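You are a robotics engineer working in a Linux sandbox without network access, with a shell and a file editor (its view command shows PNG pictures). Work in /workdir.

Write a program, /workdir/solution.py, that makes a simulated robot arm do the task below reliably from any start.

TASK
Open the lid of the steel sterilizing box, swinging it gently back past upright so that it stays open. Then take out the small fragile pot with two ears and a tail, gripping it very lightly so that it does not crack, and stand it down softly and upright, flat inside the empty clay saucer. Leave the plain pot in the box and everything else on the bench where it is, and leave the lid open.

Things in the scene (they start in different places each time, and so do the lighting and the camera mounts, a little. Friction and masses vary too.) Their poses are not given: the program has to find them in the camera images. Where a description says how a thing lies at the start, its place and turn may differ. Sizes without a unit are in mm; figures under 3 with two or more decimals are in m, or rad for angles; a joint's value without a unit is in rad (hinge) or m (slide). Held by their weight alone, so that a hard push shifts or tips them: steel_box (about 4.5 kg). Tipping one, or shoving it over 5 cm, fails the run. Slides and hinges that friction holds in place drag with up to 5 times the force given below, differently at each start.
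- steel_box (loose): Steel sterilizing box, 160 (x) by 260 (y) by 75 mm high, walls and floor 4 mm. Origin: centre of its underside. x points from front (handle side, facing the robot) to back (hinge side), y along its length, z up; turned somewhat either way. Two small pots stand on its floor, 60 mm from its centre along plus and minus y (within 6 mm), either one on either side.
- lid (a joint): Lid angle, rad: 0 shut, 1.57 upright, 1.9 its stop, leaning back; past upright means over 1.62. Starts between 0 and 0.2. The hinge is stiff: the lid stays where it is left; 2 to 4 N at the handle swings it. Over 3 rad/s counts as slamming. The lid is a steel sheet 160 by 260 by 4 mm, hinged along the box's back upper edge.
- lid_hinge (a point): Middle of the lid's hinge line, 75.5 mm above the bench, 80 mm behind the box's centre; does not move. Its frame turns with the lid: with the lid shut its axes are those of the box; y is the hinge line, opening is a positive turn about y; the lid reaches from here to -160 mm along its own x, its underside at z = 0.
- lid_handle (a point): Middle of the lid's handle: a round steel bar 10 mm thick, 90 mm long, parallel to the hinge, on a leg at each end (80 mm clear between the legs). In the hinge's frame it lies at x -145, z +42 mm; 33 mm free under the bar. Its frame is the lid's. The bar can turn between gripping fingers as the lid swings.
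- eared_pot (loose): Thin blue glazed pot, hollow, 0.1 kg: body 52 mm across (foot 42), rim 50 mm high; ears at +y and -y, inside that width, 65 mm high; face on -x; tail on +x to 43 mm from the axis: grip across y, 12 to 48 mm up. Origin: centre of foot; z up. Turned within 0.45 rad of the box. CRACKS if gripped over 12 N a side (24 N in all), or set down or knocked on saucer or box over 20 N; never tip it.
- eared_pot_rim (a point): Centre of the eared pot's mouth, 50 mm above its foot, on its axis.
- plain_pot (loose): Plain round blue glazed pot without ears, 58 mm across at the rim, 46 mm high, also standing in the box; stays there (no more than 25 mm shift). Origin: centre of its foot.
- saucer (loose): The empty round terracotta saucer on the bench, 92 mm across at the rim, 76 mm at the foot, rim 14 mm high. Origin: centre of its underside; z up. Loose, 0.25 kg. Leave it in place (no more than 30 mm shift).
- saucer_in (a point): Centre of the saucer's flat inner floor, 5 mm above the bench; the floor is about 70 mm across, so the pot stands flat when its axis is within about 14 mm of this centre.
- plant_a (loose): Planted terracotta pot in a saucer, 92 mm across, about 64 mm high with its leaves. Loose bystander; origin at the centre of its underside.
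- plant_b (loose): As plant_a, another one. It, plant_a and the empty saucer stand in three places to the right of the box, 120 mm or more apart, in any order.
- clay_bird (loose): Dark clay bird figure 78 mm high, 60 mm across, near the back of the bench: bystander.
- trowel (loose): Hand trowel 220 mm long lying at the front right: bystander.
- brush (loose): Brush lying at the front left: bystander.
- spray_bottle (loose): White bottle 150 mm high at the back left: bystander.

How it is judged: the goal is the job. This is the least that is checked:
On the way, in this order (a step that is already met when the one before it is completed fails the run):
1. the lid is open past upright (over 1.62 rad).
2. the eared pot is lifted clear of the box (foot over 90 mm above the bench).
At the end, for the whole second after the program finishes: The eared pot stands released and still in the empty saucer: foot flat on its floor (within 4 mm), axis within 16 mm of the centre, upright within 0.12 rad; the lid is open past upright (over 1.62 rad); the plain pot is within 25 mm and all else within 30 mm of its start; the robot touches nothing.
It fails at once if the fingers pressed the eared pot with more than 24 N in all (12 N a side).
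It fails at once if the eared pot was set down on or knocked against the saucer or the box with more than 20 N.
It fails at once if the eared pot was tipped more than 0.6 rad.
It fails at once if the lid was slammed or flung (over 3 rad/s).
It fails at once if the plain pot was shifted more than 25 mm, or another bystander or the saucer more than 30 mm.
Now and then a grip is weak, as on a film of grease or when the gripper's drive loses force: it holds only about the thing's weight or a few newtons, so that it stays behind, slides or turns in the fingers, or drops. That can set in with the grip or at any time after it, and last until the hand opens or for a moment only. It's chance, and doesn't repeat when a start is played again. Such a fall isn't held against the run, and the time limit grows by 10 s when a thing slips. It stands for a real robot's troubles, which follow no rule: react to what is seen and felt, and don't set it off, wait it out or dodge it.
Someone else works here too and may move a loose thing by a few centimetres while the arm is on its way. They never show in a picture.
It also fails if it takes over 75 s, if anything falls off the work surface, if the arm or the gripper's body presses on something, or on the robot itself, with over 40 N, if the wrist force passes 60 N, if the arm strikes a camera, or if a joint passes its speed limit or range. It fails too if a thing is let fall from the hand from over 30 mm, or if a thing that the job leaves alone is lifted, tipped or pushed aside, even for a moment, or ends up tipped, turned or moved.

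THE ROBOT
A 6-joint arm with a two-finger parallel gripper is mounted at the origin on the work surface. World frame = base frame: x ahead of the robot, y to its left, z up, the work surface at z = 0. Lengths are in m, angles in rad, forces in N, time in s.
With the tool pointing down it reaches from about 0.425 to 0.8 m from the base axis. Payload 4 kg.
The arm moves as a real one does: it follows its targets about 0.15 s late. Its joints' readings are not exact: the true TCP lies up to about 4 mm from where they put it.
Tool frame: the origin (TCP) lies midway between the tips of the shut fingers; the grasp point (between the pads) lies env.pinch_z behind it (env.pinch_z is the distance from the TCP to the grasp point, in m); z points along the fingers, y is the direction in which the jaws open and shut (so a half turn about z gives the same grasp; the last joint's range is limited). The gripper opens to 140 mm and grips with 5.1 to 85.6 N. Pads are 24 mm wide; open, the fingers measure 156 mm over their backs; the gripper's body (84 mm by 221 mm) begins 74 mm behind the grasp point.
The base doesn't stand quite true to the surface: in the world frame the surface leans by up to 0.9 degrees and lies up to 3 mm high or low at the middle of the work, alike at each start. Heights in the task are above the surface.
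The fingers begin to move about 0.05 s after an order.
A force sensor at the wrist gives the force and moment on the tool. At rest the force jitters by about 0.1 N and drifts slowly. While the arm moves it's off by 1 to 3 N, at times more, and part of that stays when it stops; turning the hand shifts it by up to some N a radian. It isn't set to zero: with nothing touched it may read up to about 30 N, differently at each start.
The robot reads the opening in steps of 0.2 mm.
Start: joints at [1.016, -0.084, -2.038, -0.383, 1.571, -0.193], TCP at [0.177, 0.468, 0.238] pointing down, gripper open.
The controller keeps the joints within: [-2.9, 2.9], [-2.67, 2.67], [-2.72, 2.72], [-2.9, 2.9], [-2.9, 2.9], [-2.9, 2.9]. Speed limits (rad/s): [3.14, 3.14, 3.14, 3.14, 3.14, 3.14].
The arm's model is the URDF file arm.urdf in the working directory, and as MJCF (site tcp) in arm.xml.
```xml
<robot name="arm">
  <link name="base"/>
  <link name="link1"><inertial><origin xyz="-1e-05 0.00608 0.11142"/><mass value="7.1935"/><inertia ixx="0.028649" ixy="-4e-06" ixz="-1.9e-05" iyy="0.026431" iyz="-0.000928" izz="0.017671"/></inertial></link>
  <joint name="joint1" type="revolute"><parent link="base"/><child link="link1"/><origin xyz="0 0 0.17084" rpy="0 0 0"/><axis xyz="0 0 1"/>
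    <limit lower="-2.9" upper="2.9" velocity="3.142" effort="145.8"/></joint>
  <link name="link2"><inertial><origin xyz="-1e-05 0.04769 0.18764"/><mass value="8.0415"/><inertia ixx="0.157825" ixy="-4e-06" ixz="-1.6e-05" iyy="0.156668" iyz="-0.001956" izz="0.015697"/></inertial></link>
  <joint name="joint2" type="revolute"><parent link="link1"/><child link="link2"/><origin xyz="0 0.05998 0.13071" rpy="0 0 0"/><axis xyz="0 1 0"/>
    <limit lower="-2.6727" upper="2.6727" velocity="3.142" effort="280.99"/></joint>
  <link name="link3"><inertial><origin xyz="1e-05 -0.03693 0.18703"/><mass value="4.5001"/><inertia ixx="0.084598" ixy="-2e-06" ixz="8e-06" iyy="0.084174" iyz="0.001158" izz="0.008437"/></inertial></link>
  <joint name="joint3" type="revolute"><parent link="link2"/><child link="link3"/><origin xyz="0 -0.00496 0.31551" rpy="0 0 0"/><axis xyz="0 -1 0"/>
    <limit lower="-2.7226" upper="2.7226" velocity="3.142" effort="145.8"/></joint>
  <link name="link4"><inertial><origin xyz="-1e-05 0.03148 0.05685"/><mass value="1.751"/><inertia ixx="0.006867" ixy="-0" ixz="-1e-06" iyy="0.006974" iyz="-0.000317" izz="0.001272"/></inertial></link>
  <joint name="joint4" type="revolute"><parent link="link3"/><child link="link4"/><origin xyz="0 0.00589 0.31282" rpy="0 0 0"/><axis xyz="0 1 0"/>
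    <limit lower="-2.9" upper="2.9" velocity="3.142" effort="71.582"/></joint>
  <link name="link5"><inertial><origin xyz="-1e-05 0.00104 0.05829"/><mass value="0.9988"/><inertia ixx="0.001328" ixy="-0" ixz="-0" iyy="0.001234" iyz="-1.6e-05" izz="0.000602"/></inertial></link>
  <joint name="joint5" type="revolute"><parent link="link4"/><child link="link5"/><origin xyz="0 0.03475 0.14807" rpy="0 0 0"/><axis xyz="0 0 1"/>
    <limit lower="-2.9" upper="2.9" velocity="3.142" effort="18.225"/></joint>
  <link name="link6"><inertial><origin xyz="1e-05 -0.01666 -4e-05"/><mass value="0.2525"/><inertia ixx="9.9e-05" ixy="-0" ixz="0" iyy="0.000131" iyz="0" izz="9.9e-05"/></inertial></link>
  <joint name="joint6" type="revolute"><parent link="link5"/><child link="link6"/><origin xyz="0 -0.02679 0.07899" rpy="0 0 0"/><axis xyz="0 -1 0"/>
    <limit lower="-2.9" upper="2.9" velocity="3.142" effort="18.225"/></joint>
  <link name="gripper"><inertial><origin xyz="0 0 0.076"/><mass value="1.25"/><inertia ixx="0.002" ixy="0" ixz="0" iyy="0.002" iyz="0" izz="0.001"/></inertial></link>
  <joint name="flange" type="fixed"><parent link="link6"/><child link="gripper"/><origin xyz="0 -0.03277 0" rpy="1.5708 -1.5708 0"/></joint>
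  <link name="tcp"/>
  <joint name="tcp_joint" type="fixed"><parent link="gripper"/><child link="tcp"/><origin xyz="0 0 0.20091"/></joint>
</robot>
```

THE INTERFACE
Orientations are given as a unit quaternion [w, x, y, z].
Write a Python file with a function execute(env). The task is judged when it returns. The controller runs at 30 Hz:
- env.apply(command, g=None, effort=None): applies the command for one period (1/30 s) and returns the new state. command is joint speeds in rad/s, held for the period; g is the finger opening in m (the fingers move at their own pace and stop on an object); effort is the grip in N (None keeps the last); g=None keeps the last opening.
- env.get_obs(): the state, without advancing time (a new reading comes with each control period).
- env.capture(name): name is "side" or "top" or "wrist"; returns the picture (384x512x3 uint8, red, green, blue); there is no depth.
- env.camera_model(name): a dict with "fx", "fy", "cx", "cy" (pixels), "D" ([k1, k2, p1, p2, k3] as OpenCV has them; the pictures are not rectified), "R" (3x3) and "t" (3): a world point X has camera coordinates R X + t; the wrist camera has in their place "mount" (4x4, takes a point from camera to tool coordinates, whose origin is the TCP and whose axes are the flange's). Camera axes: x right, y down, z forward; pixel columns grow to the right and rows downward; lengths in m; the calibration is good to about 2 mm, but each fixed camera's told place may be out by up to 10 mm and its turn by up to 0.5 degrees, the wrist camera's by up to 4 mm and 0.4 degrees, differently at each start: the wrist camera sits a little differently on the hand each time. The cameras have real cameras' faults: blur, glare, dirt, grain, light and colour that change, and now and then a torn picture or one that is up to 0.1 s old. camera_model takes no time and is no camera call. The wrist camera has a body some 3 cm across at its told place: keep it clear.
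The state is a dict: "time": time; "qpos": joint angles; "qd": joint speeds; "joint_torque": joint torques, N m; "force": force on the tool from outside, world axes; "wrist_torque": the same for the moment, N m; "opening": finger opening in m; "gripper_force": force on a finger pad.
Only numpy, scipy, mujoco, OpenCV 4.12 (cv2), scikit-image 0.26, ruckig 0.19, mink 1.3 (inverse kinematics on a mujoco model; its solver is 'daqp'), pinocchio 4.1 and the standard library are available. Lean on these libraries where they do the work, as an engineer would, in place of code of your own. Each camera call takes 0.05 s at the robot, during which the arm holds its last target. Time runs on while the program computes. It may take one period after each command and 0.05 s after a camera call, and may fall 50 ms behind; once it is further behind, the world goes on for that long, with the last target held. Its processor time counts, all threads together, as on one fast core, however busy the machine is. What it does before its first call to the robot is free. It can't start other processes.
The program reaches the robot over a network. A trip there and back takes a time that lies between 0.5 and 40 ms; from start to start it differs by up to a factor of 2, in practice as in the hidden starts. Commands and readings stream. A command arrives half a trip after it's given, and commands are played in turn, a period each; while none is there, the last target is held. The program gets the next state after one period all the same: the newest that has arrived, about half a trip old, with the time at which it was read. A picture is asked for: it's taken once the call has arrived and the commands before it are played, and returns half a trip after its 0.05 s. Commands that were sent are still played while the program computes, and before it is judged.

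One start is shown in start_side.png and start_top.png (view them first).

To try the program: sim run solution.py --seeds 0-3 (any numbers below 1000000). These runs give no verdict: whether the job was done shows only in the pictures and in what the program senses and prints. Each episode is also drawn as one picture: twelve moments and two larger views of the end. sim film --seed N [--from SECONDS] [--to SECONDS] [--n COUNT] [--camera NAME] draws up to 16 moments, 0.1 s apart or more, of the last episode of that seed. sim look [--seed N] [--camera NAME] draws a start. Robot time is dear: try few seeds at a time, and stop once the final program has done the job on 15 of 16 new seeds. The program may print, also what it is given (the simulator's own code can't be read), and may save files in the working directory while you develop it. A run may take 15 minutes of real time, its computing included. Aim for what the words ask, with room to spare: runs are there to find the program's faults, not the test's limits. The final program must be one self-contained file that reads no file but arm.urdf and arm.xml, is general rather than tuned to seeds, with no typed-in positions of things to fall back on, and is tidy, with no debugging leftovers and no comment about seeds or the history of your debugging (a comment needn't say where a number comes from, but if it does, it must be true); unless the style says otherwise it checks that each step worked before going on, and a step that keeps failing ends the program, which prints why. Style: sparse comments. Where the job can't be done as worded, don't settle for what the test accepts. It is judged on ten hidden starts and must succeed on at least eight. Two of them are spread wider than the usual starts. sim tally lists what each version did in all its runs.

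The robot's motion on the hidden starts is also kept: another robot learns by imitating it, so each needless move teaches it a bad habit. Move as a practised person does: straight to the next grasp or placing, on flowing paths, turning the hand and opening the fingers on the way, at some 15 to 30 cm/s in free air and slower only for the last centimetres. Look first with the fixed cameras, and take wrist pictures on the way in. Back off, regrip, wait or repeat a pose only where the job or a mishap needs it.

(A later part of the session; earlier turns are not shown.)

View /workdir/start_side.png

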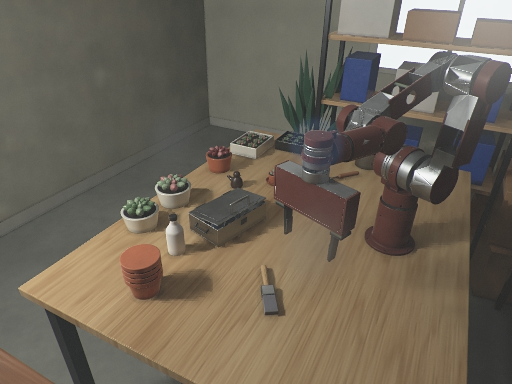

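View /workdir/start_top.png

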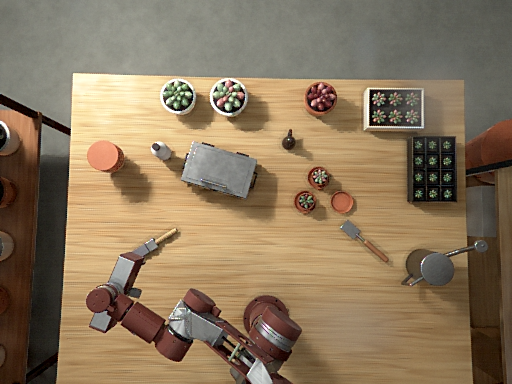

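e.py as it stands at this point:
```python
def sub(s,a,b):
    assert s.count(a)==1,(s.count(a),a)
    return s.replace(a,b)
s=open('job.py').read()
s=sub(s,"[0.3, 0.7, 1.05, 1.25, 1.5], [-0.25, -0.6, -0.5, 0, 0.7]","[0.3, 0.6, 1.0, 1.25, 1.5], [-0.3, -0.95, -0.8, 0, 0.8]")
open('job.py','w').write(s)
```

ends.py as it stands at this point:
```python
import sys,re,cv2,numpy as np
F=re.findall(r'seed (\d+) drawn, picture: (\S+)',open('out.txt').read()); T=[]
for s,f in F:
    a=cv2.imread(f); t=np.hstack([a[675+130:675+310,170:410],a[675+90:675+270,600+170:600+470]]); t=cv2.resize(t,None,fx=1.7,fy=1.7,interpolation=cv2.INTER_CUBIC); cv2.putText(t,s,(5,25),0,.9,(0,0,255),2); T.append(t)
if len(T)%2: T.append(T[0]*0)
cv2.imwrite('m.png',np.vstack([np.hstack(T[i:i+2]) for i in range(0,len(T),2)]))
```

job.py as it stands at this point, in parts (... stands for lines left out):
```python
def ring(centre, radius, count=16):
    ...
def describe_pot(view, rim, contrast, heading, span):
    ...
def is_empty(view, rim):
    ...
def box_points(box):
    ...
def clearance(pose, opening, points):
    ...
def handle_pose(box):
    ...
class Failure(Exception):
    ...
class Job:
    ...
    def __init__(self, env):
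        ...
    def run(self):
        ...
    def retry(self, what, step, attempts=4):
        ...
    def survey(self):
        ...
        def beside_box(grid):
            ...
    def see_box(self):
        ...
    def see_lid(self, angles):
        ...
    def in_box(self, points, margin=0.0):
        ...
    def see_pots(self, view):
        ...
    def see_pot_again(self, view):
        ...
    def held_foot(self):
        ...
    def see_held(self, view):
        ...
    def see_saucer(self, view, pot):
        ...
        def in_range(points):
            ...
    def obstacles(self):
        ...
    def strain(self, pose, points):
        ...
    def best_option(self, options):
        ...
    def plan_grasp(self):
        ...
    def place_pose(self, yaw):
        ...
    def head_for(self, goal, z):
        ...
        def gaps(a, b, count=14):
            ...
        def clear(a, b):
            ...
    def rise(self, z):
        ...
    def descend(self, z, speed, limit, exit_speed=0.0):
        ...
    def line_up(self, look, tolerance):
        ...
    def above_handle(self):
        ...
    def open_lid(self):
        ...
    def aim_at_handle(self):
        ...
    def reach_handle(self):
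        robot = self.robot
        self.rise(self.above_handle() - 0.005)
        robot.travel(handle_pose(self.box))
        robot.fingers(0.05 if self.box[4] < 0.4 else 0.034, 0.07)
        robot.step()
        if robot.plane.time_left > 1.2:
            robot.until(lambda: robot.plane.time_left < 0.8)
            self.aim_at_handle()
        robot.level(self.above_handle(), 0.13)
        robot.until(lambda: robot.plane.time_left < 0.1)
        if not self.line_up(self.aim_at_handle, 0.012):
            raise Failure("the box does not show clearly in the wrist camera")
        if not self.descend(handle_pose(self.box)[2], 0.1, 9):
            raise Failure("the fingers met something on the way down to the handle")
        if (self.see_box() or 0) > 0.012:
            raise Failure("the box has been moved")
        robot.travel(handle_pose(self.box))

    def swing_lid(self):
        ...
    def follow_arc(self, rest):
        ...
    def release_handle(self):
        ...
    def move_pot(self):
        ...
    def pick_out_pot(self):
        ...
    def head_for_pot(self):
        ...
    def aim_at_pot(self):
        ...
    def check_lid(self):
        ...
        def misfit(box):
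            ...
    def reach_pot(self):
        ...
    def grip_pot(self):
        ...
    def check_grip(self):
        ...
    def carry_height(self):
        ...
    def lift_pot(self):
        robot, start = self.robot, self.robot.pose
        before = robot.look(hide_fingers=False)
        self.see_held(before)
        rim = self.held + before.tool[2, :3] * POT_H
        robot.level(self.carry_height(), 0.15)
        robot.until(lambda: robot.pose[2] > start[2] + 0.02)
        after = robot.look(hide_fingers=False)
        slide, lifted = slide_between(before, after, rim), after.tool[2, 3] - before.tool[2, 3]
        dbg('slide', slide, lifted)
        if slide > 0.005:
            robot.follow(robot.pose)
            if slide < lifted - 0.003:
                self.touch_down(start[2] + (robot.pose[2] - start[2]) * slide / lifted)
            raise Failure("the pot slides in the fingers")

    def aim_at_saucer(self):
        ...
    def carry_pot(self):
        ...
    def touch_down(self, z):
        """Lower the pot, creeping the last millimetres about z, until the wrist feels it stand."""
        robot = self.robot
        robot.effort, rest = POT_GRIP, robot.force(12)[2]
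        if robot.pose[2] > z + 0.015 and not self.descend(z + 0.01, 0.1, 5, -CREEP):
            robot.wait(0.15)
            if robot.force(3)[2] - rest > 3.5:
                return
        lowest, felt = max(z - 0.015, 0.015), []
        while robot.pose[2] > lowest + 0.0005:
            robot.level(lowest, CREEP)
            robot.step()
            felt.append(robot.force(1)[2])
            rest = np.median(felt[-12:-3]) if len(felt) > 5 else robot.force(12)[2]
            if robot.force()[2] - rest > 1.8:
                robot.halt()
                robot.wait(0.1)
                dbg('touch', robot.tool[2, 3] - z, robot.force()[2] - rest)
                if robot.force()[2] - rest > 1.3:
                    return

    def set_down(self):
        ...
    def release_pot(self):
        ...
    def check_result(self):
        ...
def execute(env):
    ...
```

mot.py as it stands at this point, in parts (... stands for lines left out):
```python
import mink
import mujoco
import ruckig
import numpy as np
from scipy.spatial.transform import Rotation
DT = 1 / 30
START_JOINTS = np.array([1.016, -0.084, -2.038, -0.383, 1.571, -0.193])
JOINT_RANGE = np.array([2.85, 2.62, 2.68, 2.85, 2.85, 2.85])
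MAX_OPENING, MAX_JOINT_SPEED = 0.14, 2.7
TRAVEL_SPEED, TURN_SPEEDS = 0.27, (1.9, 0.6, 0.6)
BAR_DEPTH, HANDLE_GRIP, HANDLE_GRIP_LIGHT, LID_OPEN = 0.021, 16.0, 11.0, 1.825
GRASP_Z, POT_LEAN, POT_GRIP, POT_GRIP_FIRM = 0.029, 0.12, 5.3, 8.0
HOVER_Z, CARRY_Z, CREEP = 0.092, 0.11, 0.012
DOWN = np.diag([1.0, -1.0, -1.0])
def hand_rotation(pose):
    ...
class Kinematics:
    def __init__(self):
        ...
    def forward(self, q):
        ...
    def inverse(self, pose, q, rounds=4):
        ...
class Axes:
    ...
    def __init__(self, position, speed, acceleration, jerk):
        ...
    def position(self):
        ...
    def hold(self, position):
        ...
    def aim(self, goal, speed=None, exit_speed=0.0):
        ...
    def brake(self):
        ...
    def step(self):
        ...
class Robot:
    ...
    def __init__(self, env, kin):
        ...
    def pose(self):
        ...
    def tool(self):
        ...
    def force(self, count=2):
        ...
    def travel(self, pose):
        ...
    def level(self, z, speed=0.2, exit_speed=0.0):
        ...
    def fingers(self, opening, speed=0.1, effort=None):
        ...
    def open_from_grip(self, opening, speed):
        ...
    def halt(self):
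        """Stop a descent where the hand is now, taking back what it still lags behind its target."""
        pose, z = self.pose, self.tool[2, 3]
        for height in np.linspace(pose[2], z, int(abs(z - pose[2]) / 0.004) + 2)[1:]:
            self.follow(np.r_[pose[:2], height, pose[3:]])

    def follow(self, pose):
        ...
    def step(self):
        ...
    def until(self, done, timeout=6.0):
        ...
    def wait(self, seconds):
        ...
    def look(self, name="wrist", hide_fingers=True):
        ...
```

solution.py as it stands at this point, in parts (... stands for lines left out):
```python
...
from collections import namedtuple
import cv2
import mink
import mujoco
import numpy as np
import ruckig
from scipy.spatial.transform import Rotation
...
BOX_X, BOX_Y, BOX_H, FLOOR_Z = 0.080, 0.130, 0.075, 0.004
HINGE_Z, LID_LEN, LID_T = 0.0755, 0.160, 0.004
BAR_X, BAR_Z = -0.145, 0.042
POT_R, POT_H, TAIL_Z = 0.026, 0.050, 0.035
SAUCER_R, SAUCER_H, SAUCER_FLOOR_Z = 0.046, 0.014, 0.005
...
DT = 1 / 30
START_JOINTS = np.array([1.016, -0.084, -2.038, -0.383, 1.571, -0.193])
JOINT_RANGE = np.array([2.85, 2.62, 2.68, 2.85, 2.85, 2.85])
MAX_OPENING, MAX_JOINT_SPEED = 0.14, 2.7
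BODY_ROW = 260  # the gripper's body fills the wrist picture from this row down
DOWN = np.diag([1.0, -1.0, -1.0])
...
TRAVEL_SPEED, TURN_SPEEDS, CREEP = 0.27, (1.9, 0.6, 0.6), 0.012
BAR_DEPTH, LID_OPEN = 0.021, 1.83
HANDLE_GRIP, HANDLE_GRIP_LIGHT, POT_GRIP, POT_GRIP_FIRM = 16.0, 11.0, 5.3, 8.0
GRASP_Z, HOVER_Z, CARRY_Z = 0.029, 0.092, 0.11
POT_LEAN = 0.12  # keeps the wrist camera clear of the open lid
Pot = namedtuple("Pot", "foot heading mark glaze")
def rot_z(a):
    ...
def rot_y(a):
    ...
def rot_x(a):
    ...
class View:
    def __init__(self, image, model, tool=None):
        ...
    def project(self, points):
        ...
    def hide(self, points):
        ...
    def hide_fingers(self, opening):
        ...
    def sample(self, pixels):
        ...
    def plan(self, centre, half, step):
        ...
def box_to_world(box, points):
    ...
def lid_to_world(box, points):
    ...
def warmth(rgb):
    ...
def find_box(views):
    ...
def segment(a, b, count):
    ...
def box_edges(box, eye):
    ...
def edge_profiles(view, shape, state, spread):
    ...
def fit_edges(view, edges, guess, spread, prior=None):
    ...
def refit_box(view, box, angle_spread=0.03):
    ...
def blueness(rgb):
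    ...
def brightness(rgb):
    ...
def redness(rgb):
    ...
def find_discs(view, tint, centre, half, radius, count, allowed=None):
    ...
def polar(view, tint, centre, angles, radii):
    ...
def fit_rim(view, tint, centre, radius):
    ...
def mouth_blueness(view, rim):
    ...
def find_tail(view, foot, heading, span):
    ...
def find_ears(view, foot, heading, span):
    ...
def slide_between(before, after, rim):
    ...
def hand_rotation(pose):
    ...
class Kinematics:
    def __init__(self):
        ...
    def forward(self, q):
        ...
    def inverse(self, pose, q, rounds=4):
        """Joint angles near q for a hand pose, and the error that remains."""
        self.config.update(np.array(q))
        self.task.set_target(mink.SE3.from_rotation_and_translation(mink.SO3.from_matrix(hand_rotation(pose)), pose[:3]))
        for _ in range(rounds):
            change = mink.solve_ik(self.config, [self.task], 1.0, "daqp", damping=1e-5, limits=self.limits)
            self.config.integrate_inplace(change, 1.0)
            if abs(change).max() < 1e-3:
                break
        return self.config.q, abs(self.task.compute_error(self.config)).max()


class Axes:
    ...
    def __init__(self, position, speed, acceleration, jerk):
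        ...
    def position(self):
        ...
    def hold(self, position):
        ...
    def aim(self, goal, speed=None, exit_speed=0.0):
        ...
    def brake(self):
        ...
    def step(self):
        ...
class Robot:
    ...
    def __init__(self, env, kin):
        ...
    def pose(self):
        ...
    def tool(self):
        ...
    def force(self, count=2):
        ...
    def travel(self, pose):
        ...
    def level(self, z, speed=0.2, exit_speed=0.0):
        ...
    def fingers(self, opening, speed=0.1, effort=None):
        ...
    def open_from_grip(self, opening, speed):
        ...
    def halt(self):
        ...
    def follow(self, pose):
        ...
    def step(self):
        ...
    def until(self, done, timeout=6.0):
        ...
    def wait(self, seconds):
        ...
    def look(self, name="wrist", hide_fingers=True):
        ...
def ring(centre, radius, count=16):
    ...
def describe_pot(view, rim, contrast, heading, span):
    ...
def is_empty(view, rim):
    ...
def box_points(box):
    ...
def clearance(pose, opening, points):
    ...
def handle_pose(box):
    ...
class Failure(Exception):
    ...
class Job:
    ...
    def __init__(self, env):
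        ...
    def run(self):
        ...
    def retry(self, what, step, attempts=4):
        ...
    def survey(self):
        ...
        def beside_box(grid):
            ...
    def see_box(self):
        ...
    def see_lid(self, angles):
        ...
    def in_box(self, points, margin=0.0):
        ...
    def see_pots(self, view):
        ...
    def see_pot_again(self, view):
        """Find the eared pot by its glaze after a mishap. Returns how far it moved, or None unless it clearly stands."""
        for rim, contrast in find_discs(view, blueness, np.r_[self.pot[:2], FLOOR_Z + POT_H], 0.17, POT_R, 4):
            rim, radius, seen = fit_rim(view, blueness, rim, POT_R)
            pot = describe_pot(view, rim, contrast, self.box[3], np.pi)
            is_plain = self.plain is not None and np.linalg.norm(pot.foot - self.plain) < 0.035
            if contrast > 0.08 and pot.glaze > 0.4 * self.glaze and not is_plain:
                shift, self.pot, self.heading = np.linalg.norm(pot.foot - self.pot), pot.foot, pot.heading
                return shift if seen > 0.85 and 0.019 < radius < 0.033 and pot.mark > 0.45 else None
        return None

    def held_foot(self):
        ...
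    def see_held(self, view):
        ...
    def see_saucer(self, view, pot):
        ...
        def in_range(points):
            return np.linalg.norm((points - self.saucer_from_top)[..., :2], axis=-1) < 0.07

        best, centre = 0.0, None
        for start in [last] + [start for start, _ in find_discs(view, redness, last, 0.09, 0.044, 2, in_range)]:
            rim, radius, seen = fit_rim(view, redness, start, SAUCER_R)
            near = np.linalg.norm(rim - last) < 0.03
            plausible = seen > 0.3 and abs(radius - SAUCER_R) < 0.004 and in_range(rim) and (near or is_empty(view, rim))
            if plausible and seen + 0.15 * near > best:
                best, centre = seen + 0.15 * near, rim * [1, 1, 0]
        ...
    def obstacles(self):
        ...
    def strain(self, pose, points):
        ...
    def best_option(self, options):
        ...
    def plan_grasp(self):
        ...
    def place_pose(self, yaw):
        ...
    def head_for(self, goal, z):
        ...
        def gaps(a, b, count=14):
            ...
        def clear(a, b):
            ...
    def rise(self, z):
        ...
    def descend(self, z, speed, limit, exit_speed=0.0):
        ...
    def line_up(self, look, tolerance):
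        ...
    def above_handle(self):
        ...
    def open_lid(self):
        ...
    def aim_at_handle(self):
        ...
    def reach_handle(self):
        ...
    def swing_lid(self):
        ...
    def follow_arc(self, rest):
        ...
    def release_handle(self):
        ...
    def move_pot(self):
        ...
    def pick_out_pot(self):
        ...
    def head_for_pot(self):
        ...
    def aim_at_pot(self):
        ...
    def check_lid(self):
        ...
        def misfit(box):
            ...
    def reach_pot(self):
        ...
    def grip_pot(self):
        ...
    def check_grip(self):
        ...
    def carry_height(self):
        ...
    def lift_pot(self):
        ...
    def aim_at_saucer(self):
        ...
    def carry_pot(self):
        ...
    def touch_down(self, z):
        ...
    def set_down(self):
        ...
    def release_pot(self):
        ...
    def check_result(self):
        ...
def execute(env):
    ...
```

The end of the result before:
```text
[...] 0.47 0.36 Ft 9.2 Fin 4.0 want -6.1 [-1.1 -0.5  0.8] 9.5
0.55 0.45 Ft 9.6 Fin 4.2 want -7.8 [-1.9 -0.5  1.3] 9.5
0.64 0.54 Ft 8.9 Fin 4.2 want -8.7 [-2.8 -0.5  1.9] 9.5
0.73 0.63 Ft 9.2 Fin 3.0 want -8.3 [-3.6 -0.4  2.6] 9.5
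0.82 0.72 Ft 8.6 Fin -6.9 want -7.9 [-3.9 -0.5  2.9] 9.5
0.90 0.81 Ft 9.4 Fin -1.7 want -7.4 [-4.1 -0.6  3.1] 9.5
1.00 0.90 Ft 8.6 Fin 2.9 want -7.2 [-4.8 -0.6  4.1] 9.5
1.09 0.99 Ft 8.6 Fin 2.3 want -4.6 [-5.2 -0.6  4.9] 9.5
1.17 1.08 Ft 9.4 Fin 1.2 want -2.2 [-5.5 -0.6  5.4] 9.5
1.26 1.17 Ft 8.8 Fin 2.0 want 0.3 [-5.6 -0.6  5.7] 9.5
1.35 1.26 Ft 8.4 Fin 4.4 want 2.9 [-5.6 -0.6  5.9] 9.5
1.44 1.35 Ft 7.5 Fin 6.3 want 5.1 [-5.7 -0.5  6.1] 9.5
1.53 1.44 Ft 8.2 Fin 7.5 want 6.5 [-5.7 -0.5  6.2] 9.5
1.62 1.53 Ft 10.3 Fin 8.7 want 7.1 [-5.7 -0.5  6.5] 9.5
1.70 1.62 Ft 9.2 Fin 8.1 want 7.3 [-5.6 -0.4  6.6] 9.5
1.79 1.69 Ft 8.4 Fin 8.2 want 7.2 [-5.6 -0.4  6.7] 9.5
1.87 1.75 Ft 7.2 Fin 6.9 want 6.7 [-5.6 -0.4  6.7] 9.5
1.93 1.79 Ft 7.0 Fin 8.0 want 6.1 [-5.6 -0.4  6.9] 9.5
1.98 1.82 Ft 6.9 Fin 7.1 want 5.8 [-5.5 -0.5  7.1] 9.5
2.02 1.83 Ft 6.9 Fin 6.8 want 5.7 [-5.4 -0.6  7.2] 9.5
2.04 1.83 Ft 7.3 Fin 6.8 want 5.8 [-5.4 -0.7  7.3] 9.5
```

```bash
cd /workdir && sim tally | tail -3
```

View /workdir/m.png

```text
version 12, dev.py: 1 runs, on seeds 101; peak wrist force 13 N, highest fall 0 mm, largest shift of a thing to be left alone 37 mm
version 13, dev.py: 1 runs, on seeds 101; peak wrist force 13 N, highest fall 0 mm, largest shift of a thing to be left alone 5 mm
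The program as it stands hasn't run.
```

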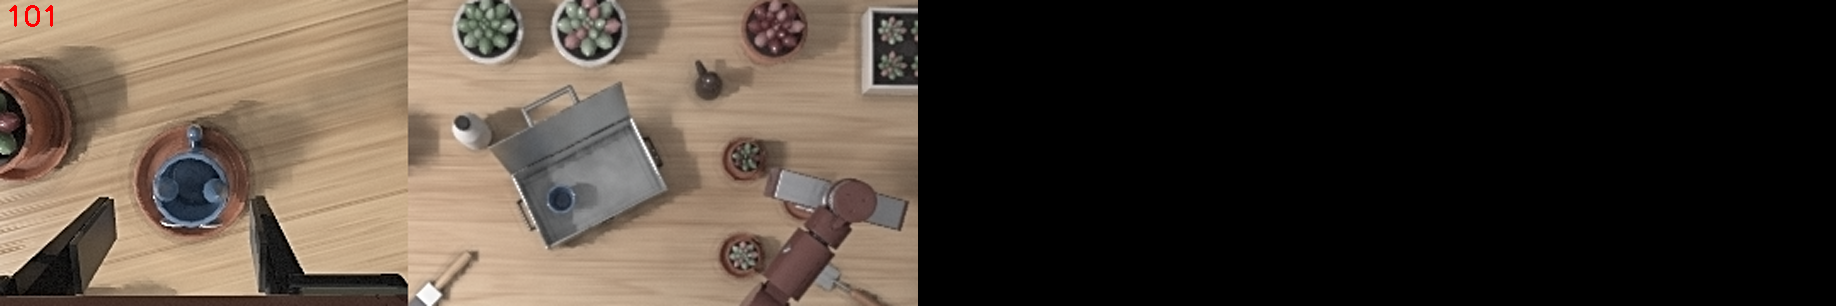

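```bash
cd /workdir && awk 'length>120{print FILENAME": "FNR": "length}' solution.py; grep -nE "dbg|note\(|seed|pickle|open\(" solution.py; grep -n "#" solution.py; python -m pyflakes solution.py 2>&1 | head; wc -l solution.py
```

```text
solution.py: 367: 121
solution.py: 673: 121
solution.py: 714: 121
11:# The things, in m. BOX_X and BOX_Y are half sizes; the bar is given in the hinge's frame.
18:# The robot.
23:BODY_ROW = 260  # the gripper's body fills the wrist picture from this row down
26:# The way the job is done.
31:POT_LEAN = 0.12  # keeps the wrist camera clear of the open lid
412:            # Ruckig can fail to synchronize moves of next to no length.
429:        # Commands add to the arm's target, which at the start differs a little from its reading.
507:        # The target stands still for two periods per picture: gain one before it and one after.
600:    # Seeing
618:        # The empty saucer is red all over; the two planted ones only at their edge.
694:        # Inside the box the glaze mirrors the steel, and the rim's size cannot be trusted.
706:        # The planted saucers stand at least a saucer's width from where the empty one was first seen.
722:    # Planning
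769:    # Moving
821:    # The lid
877:            # The box slid back, so the hinge is further on than thought.
897:            # Pulling away from the hinge early and pressing toward it late spares the box's friction on the bench.
899:            # The bar rubs as it turns between the pads, so grip it less once it is pushed rather than pulled.
913:    # The pot
1087:            # Contact came early: the pot may be on the saucer's rim.
1119 solution.py
```

```bash
cd /workdir && cat > e.py <<'EOF'
def sub(s,a,b):
    assert s.count(a)==1,(s.count(a),a)
    return s.replace(a,b)
s=open('job.py').read()
s=sub(s,'''            plausible = seen > 0.3 and abs(radius - SAUCER_R) < 0.004 and in_range(rim) and (near or is_empty(view, rim))
            if plausible and seen + 0.15 * near > best:
''','''            fits = seen > 0.3 and abs(radius - SAUCER_R) < 0.004 and in_range(rim)
            if fits and (near or is_empty(view, rim)) and seen + 0.15 * near > best:
''')
s=sub(s,"Find the eared pot by its glaze after a mishap. Returns how far it moved, or None unless it clearly stands.","Find the eared pot by its glaze after a mishap. Returns how far it moved, or None unless it stands.")
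open('job.py','w').write(s)
s=open('mot.py').read()
s=sub(s,'''        self.task.set_target(mink.SE3.from_rotation_and_translation(mink.SO3.from_matrix(hand_rotation(pose)), pose[:3]))
''','''        rotation = mink.SO3.from_matrix(hand_rotation(pose))
        self.task.set_target(mink.SE3.from_rotation_and_translation(rotation, pose[:3]))
''')
open('mot.py','w').write(s)
EOF
python e.py; python build.py; sim run solution.py --seeds 200-207 > out.txt; cat out.txt | cut -c1-200; sim tally | tail -1; python ends.py
```

```text
seed 200: ran (17.74 s)
  peaks (forces smoothed over 0.04 s; joint_speed as a share of its limit): {'wrist_N': 11.85, 'joint_speed': 0.69}
  printed:
    Done: the lid is open and the eared pot stands in the saucer.
seed 201: ran (18.66 s)
  peaks (forces smoothed over 0.04 s; joint_speed as a share of its limit): {'wrist_N': 15.42, 'joint_speed': 0.67}
  printed:
    Done: the lid is open and the eared pot stands in the saucer.
seed 202: ran (23.85 s)
  peaks (forces smoothed over 0.04 s; joint_speed as a share of its limit): {'wrist_N': 14.53, 'joint_speed': 0.55}
  printed:
    2.6 s: the box has been moved
    13.4 s: the pot slides in the fingers
    Done: the lid is open and the eared pot stands in the saucer.
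seed 203: ran (19.31 s)
  peaks (forces smoothed over 0.04 s; joint_speed as a share of its limit): {'wrist_N': 14.39, 'joint_speed': 0.69}
  printed:
    Done: the lid is open and the eared pot stands in the saucer.
seed 204: ran (18.17 s)
  peaks (forces smoothed over 0.04 s; joint_speed as a share of its limit): {'wrist_N': 14.99, 'joint_speed': 0.65}
  printed:
    Done: the lid is open and the eared pot stands in the saucer.
seed 205: ran (18.9 s)
  peaks (forces smoothed over 0.04 s; joint_speed as a share of its limit): {'wrist_N': 15.66, 'joint_speed': 0.66}
  printed:
    Done: the lid is open and the eared pot stands in the saucer.
seed 206: ran (17.72 s)
  peaks (forces smoothed over 0.04 s; joint_speed as a share of its limit): {'wrist_N': 17.23, 'joint_speed': 0.4}
  printed:
    Done: the lid is open and the eared pot stands in the saucer.
seed 207: ran (18.82 s)
  peaks (forces smoothed over 0.04 s; joint_speed as a share of its limit): {'wrist_N': 15.67, 'joint_speed': 0.54}
  printed:
    Done: the lid is open and the eared pot stands in the saucer.
seed 200 drawn, picture: /workdir/pics/film_63_200.png
seed 201 drawn, picture: /workdir/pics/film_63_201.png
seed 202 drawn, picture: /workdir/pics/film_63_202.png
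seed 203 drawn, picture: /workdir/pics/film_63_203.png
seed 204 drawn, picture: /workdir/pics/film_63_204.png
seed 205 drawn, picture: /workdir/pics/film_63_205.png
seed 206 drawn, picture: /workdir/pics/film_63_206.png
seed 207 drawn, picture: /workdir/pics/film_63_207.png
8 run
version 14, solution.py as it stands: 8 runs, on seeds 200-207; peak wrist force 17 N, highest fall 10 mm, largest shift of a thing to be left alone 2 mm
```

View /workdir/m.png

```bash
cd /workdir && sim film --seed 202 --from 1.5 --to 5 --n 12 --camera side; sim film --seed 202 --from 12 --to 17 --n 16 --camera wrist
```

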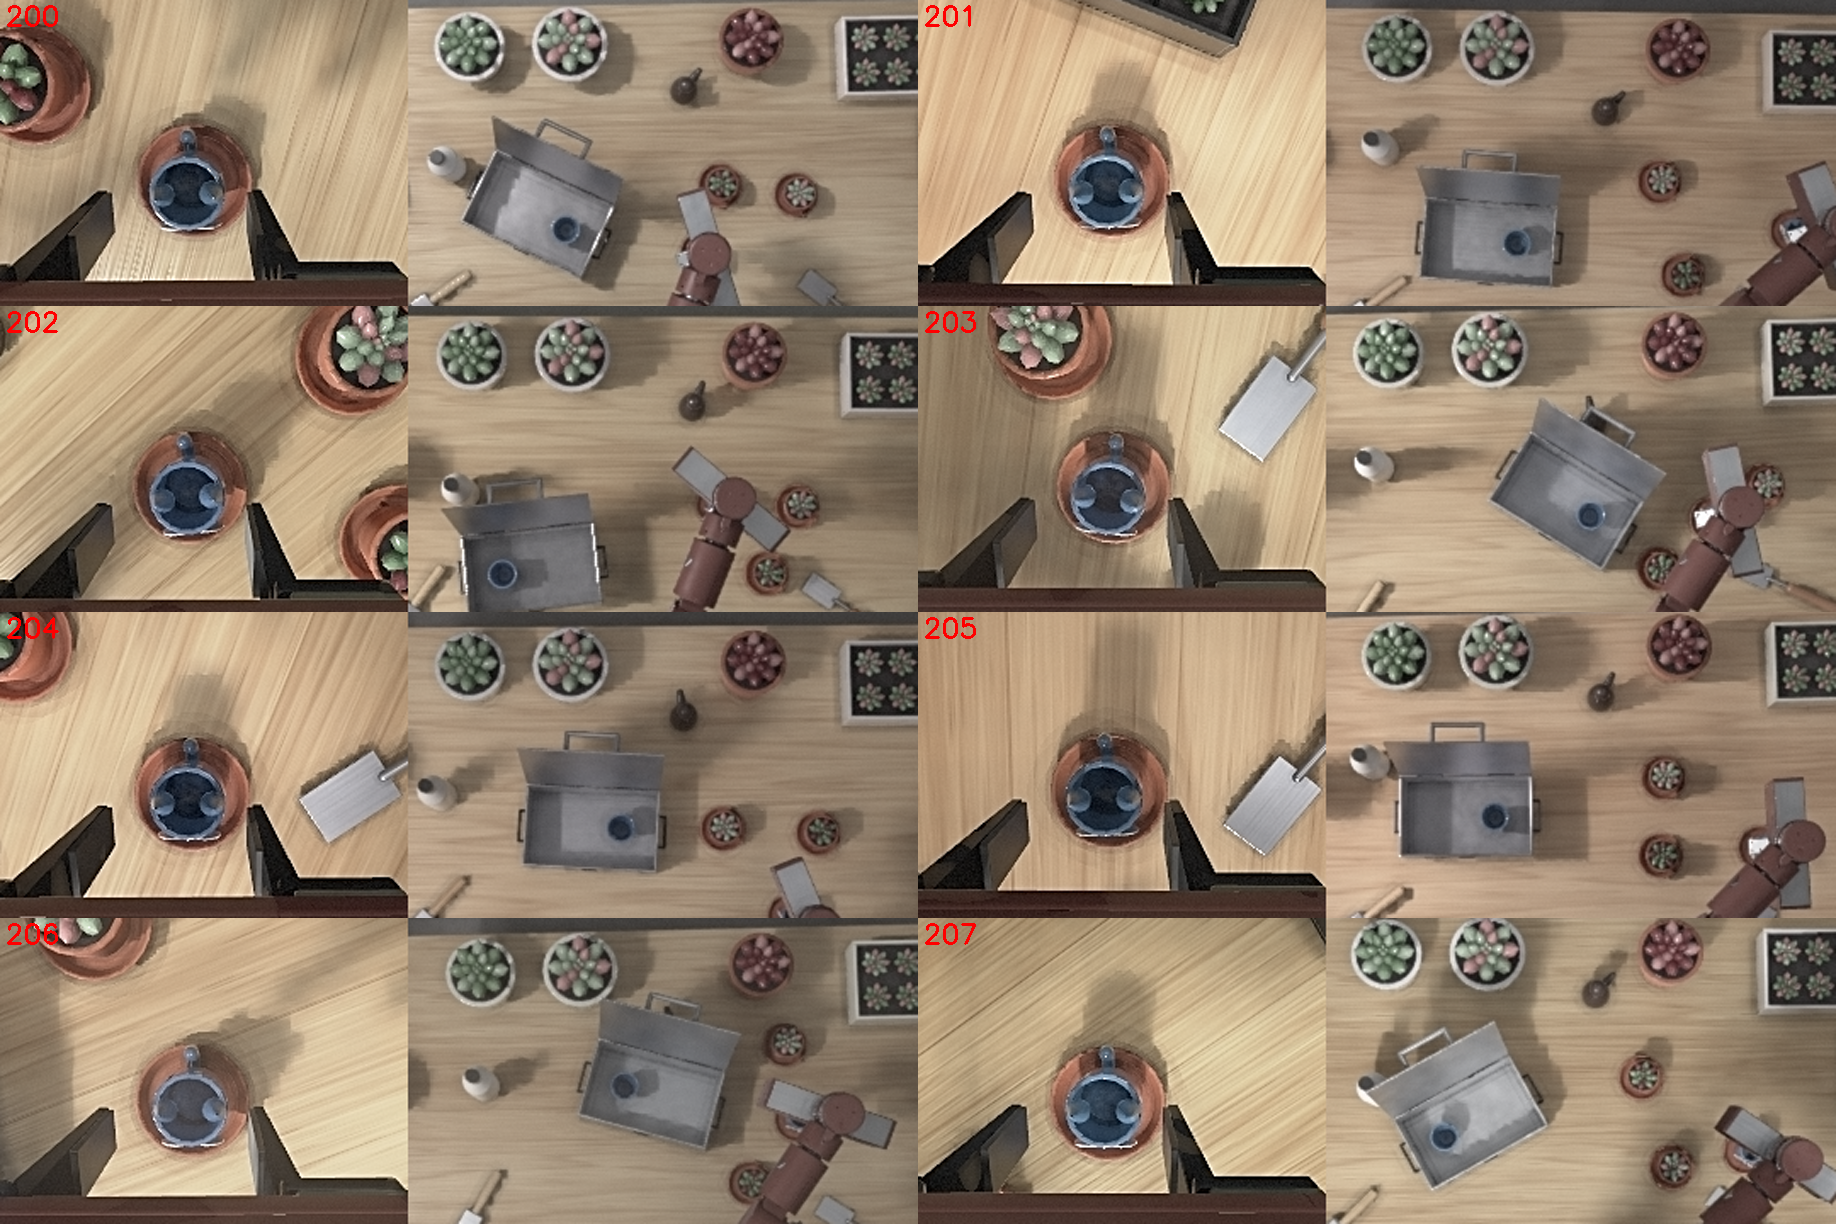

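```text
picture: /workdir/pics/part_2_202.png
picture: /workdir/pics/part_3_202.png
```

View /workdir/pics/part_2_202.png

View /workdir/pics/part_3_202.png

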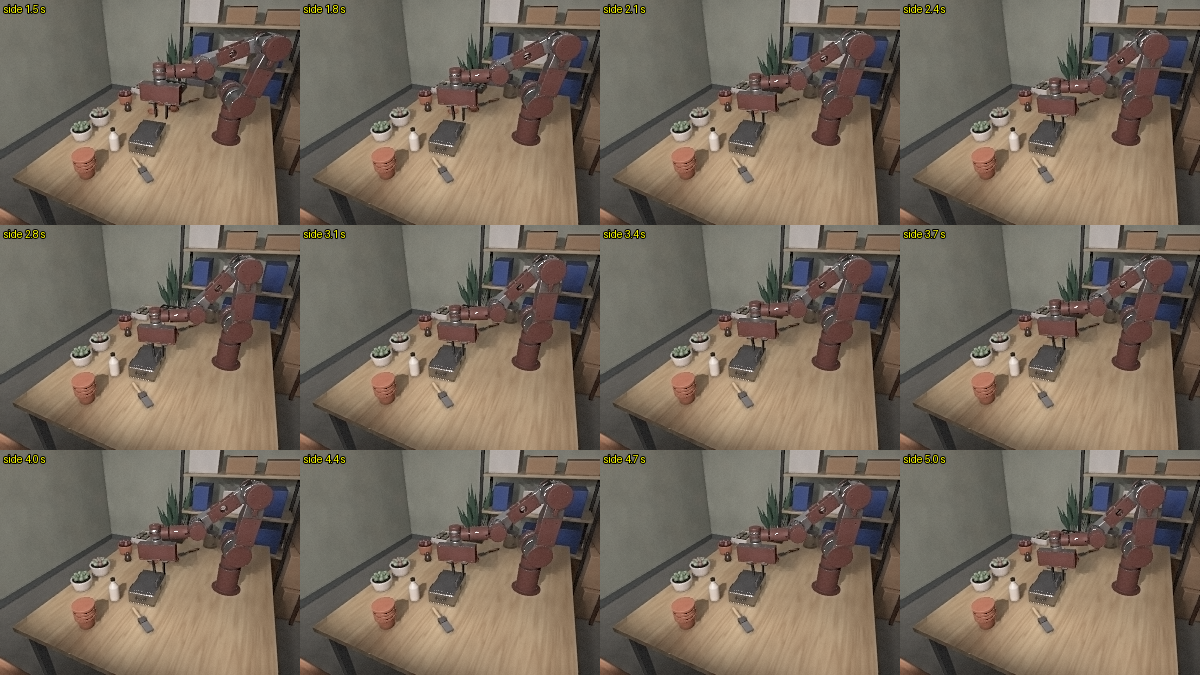

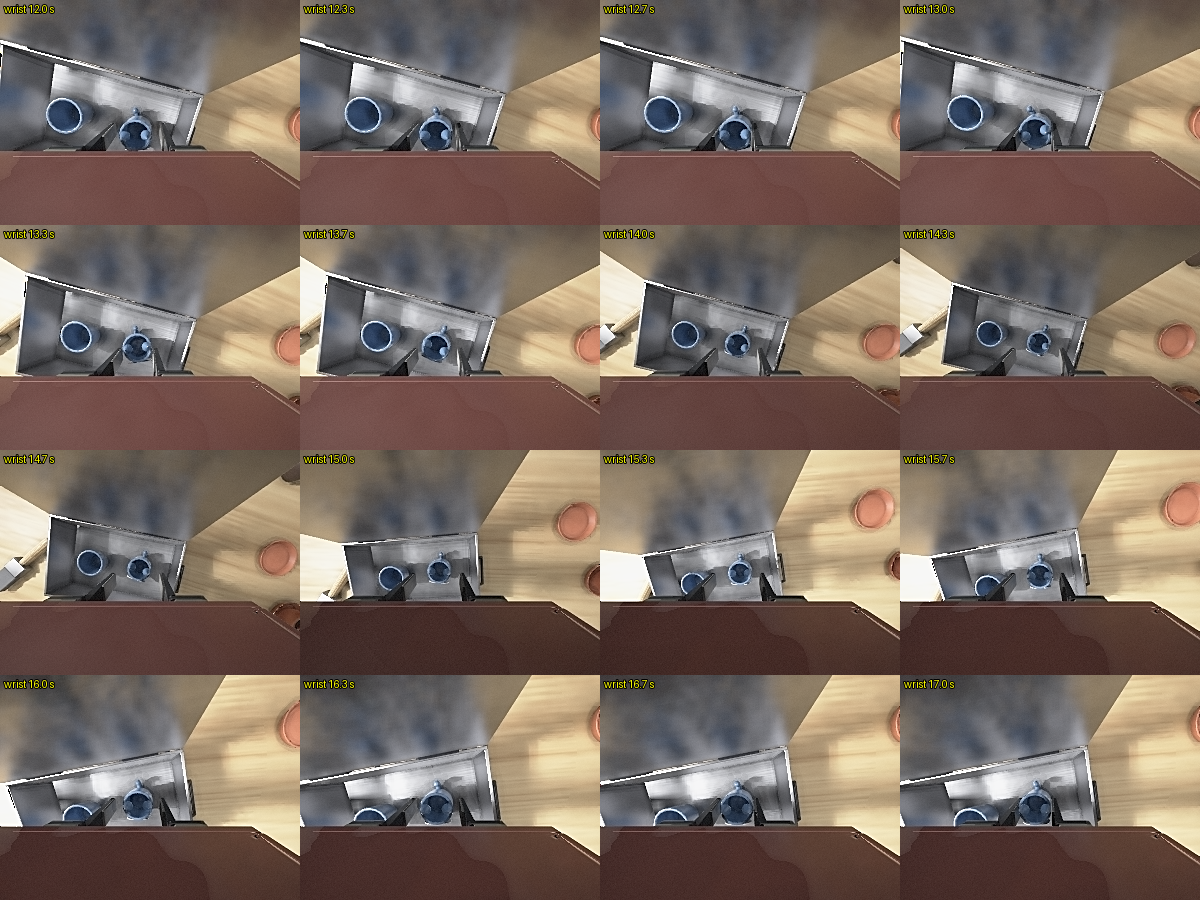

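```bash
cd /workdir && sim film --seed 202 --from 12.9 --to 14.0 --n 12 --camera wrist; cp pics/part_4_202.png p.png; sim run dev.py --seeds 202 > out.txt; cut -c1-170 out.txt | head -30
```

View /workdir/p.png

```text
picture: /workdir/pics/part_4_202.png
seed 202: ran (17.41 s, 0.06 s of it while the program computed)
  peaks (forces smoothed over 0.04 s; joint_speed as a share of its limit): {'wrist_N': 13.62, 'joint_speed': 0.55}
  printed:
    0.00 survey [0.4467 0.2347 0.     0.1129 0.0995] 0.6949 [ 0.4432  0.249  -0.001   0.102   0.0046] 0.7033 2.1047
    0.00 saucer [ 0.5843 -0.1408  0.014 ] 0.1816 0.046 0.9667
    1.07 box [ 0.4445  0.2384  0.0013  0.1067 -0.0163] 0.8052
    1.77 box [0.4455 0.235  0.0003 0.1058 0.003 ] 0.8387
    2.70 box [0.4461 0.2351 0.0002 0.113  0.0139] 0.8246
    6.19 lid [ 0.0023 -0.0036 -0.0002  0.0068  1.8083] 0.8205
    7.08 pots [Pot(foot=array([0.4543, 0.1792, 0.004 ]), heading=np.float64(0.46304038137799963), mark=np.float64(1.4036642819287177), glaze=np.float32(0.2867691)), Pot(f
    7.08 best 0.0 (array([0.4555, 0.1798, 0.0216, 0.463 , 0.    , 0.12  ]), 0.08) 0.0178
    8.18 open box [0.4462 0.2361 0.0048 0.1184 1.7913] 0.7297
    8.18 pots [Pot(foot=array([0.4473, 0.181 , 0.004 ]), heading=np.float64(0.4130403813779996), mark=np.float64(1.3308217724006521), glaze=np.float32(0.14156187)), Pot(f
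    8.18 best 0.0 (array([0.4485, 0.1816, 0.0216, 0.413 , 0.    , 0.12  ]), 0.08) 0.0184
    8.41 pots [Pot(foot=array([0.4467, 0.181 , 0.004 ]), heading=np.float64(0.36840916673627894), mark=np.float64(1.2533497343754583), glaze=np.float32(0.16196454)), Pot(
    8.41 best 0.0 (array([0.4479, 0.1815, 0.0216, 0.3684, 0.    , 0.12  ]), 0.08) 0.0186
    10.21 held 0.2263 0.026 0.7333 0.0514 5.8336
    10.64 slide 0.0 0.0066
    10.64 best 0.0 (array([ 0.5853, -0.1436,  0.0229, -0.253 ,  0.    ,  0.12  ]), 0.072) 0.0531
    12.07 held 0.3311 0.0257 0.75 0.0514 5.3046
    12.07 saucer [ 0.577  -0.1361  0.    ] 1.1333
    12.82 held 0.365 0.026 0.6833 0.0514 5.3052
    12.82 saucer [ 0.5753 -0.1368  0.    ] 0.65
    13.12 held 0.3677 0.0261 0.6667 0.0514 5.3047
    13.12 saucer [ 0.5754 -0.1366  0.    ] 0.6167
    14.81 touch -0.0003 4.985
    16.04 saucer [ 0.5749 -0.1358  0.    ] 0.75
    16.04 result [ 0.0006 -0.001   0.004 ] 0.0264 0.9833
    Done: the lid is open and the eared pot stands in the saucer.
    tag 651388 drag 8.2 max grip 5.833593318200201
```

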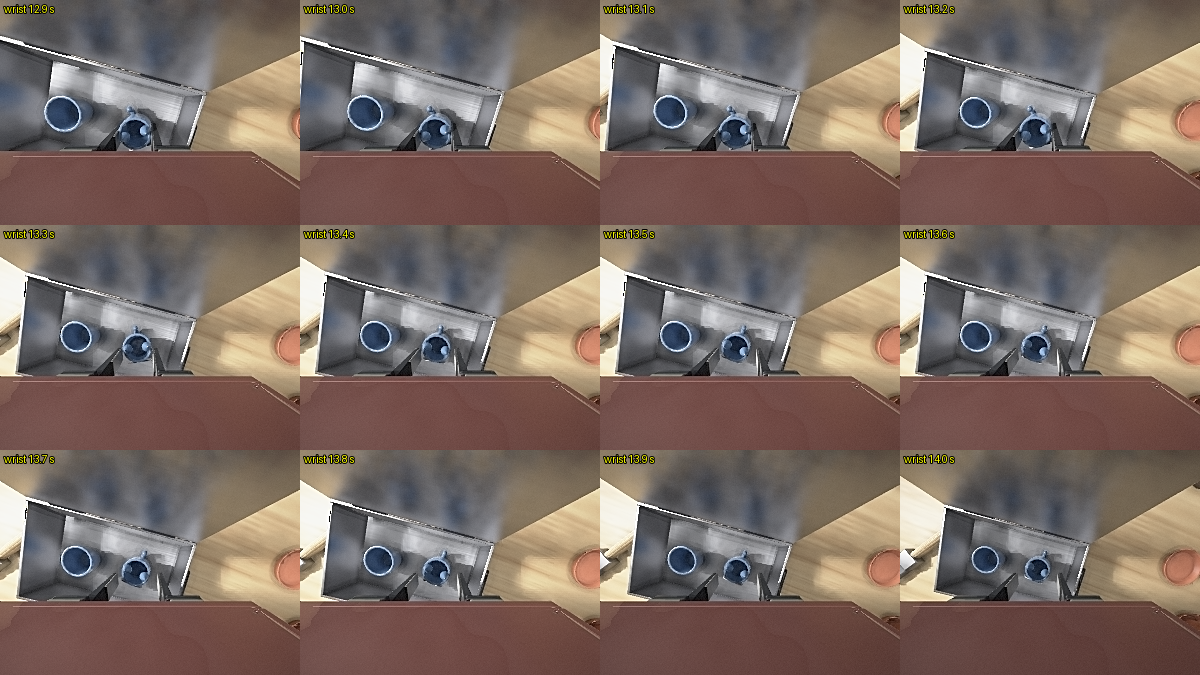

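```bash
cd /workdir && F=$(grep -o '/workdir/pics/film[^ ]*' out.txt) && python -c "
import cv2,numpy as np
a=cv2.imread('pics/film_63_202.png');b=cv2.imread('$F')
c=lambda x:cv2.resize(x[675+130:675+330,600+130:600+400],None,fx=3,fy=3,interpolation=cv2.INTER_CUBIC)
cv2.imwrite('m.png',np.hstack([c(a),c(b)]))"
```

View /workdir/m.png

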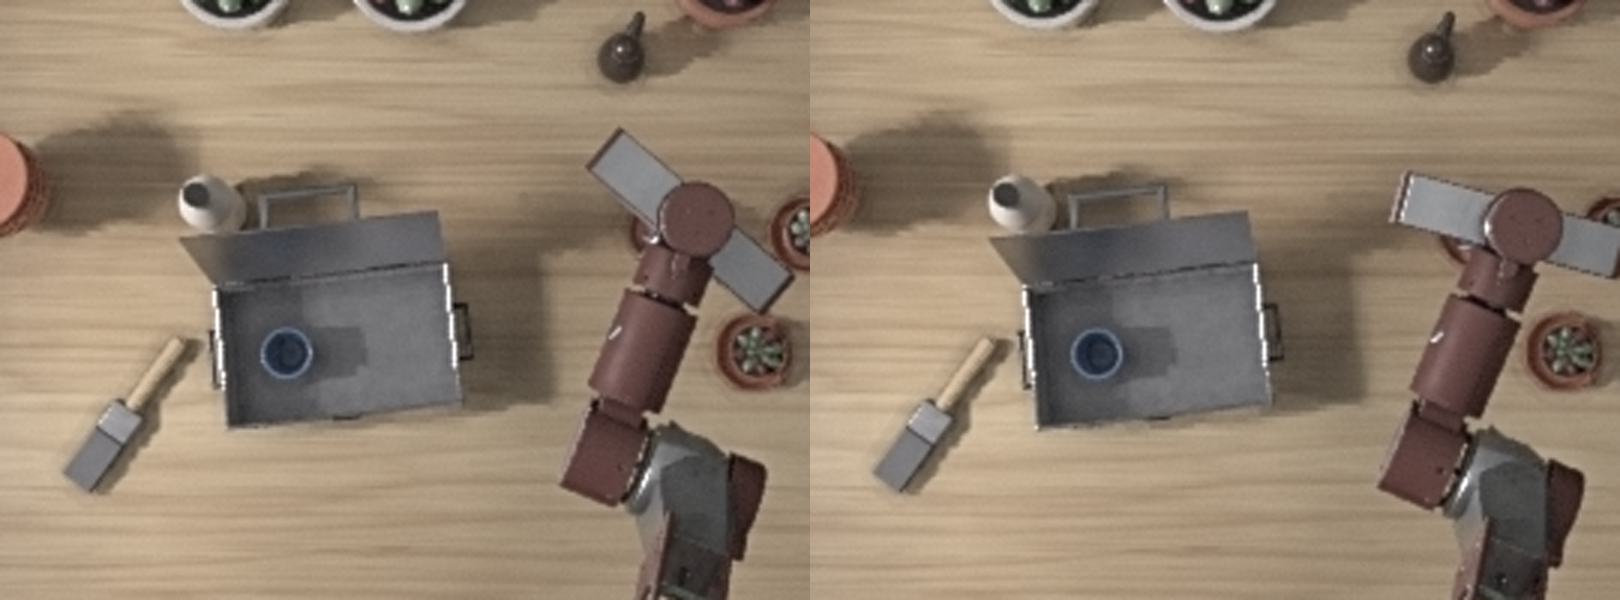

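```bash
cd /workdir && cat > e.py <<'EOF'
def sub(s,a,b):
    assert s.count(a)==1,(s.count(a),a)
    return s.replace(a,b)
s=open('job.py').read()
s=sub(s,'''        if (self.see_box() or 0) > 0.012:
            raise Failure("the box has been moved")
''','''        known = self.box
        if (self.see_box() or 0) > 0.005:
            # The picture may have been torn or old.
            self.box = known
            if (self.see_box() or 0) > 0.012:
                raise Failure("the box has been moved")
''')
s=sub(s,'''        slide, lifted = slide_between(before, after, rim), after.tool[2, 3] - before.tool[2, 3]
        dbg('slide', slide, lifted)
        if slide > 0.005:
            robot.follow(robot.pose)
            if slide < lifted - 0.003:
                self.touch_down(start[2] + (robot.pose[2] - start[2]) * slide / lifted)
            raise''','''        dbg('slide', slide_between(before, after, rim), after.tool[2, 3] - before.tool[2, 3])
        if slide_between(before, after, rim) > 0.005:
            robot.halt()
            robot.wait(0.2)
            self.creep_down(start[2] - 0.001)
            raise''')
s=sub(s,'''        """Lower the pot, creeping the last millimetres about z, until the wrist feels it stand."""
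''','''        """Lower the pot, creeping the last millimetres about z."""
''')
s=sub(s,'''        lowest, felt = max(z - 0.015, 0.015), []
''','''        self.creep_down(max(z - 0.015, 0.015))

    def creep_down(self, lowest):
        """Lower the pot slowly until the wrist feels it stand."""
        robot, felt = self.robot, []
''')
s=sub(s,"dbg('touch', robot.tool[2, 3] - z, ","dbg('touch', robot.tool[2, 3], ")
s=sub(s,'''"""Stop a descent where''','''"""Stop''') if False else s
open('job.py','w').write(s)
s=open('mot.py').read()
s=sub(s,"Stop a descent where the hand is now, taking back what it still lags behind its target.","Stop at the height the hand has now, taking back what it still lags behind its target.")
open('mot.py','w').write(s)
EOF
python e.py; python build.py; echo "MODES={'651388':('grip',0,0.45),'530745':('grip',0,6)}" >> dev.py; sim run dev.py --seeds 101,202 > out.txt; cut -c1-130 out.txt | grep -vE " (pots|best|survey|box) "; sim tally | tail -2
```

```text
seed 101: ran (22.77 s, 0.06 s of it while the program computed)
  peaks (forces smoothed over 0.04 s; joint_speed as a share of its limit): {'wrist_N': 13.31, 'joint_speed': 0.53}
  printed:
    0.00 saucer [ 0.5476 -0.2791  0.014 ] 0.1426 0.0452 1.0
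    6.74 lid [ 0.0057 -0.0003  0.     -0.0052  1.7937] 0.7887
    10.90 held 0.2572 0.0251 0.8333 0.0514 5.7558
    11.32 slide 0.0108 0.0067
    12.8 s: the pot slides in the fingers
    13.82 again Pot(foot=array([0.5367, 0.2088, 0.004 ]), heading=np.float64(0.48827727154005546), mark=np.float64(0.0610948478009
    13.82 again Pot(foot=array([0.6006, 0.0951, 0.004 ]), heading=np.float64(0.3466846179502499), mark=np.float64(0.96514743224857
    15.56 held 0.2589 0.0252 0.85 0.0514 5.7083
    15.98 slide 0.0 0.0063
    17.55 held 0.4565 0.0258 0.7167 0.0514 5.307
    17.55 saucer [ 0.5451 -0.2792  0.    ] 1.15
    18.32 held 0.4699 0.0257 0.75 0.0514 5.3076
    18.32 saucer [ 0.5429 -0.2787  0.    ] 0.6
    18.64 held 0.4811 0.0261 0.7333 0.0514 5.308
    18.64 saucer [ 0.5429 -0.2785  0.    ] 0.6167
    20.18 touch 0.0245 4.6818
    21.41 saucer [ 0.5417 -0.277   0.    ] 0.7167
    21.41 result [ 0.0015 -0.0016  0.004 ] 0.0267 0.9833
    Done: the lid is open and the eared pot stands in the saucer.
    tag 530745 drag 8.8 max grip 5.755821597558679
seed 202: ran (22.41 s, 0.05 s of it while the program computed)
  peaks (forces smoothed over 0.04 s; joint_speed as a share of its limit): {'wrist_N': 13.34, 'joint_speed': 0.55}
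  printed:
    0.00 saucer [ 0.5843 -0.1408  0.014 ] 0.1816 0.046 0.9667
    6.60 lid [ 0.0026 -0.0021  0.0007  0.0057  1.8053] 0.8077
    10.62 held 0.223 0.0261 0.75 0.0514 5.8329
    11.05 slide 0.0102 0.0069
    12.5 s: the pot slides in the fingers
    13.51 again Pot(foot=array([0.438 , 0.2909, 0.004 ]), heading=np.float64(-1.1742892599293087), mark=np.float64(0.3400115685391
    13.51 again Pot(foot=array([0.4481, 0.1841, 0.004 ]), heading=np.float64(0.3757107400706857), mark=np.float64(1.11004620372972
    15.23 held 0.2206 0.0259 0.7 0.0514 5.8523
    15.67 slide 0.0 0.0067
    17.13 held 0.3374 0.0256 0.7333 0.0514 5.3026
    17.13 saucer [ 0.577  -0.1359  0.    ] 1.15
    17.87 held 0.3668 0.0258 0.7167 0.0514 5.3037
    17.87 saucer [ 0.5749 -0.1366  0.    ] 0.6667
    18.16 held 0.368 0.0259 0.6833 0.0514 5.3031
    18.16 saucer [ 0.5754 -0.1365  0.    ] 0.6167
    19.82 touch 0.0227 4.4326
    21.05 saucer [ 0.5754 -0.1359  0.    ] 0.7167
    21.05 result [-0.0001 -0.0004  0.004 ] 0.0264 0.9833
    Done: the lid is open and the eared pot stands in the saucer.
    tag 651388 drag 8.4 max grip 5.85232406453315
seed 101 drawn, picture: /workdir/pics/film_66_101.png
seed 202 drawn, picture: /workdir/pics/film_66_202.png
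2 run
version 16, dev.py: 2 runs, on seeds 101,202; peak wrist force 13 N, highest fall 0 mm, largest shift of a thing to be left alone 5 mm
The program as it stands hasn't run.
```

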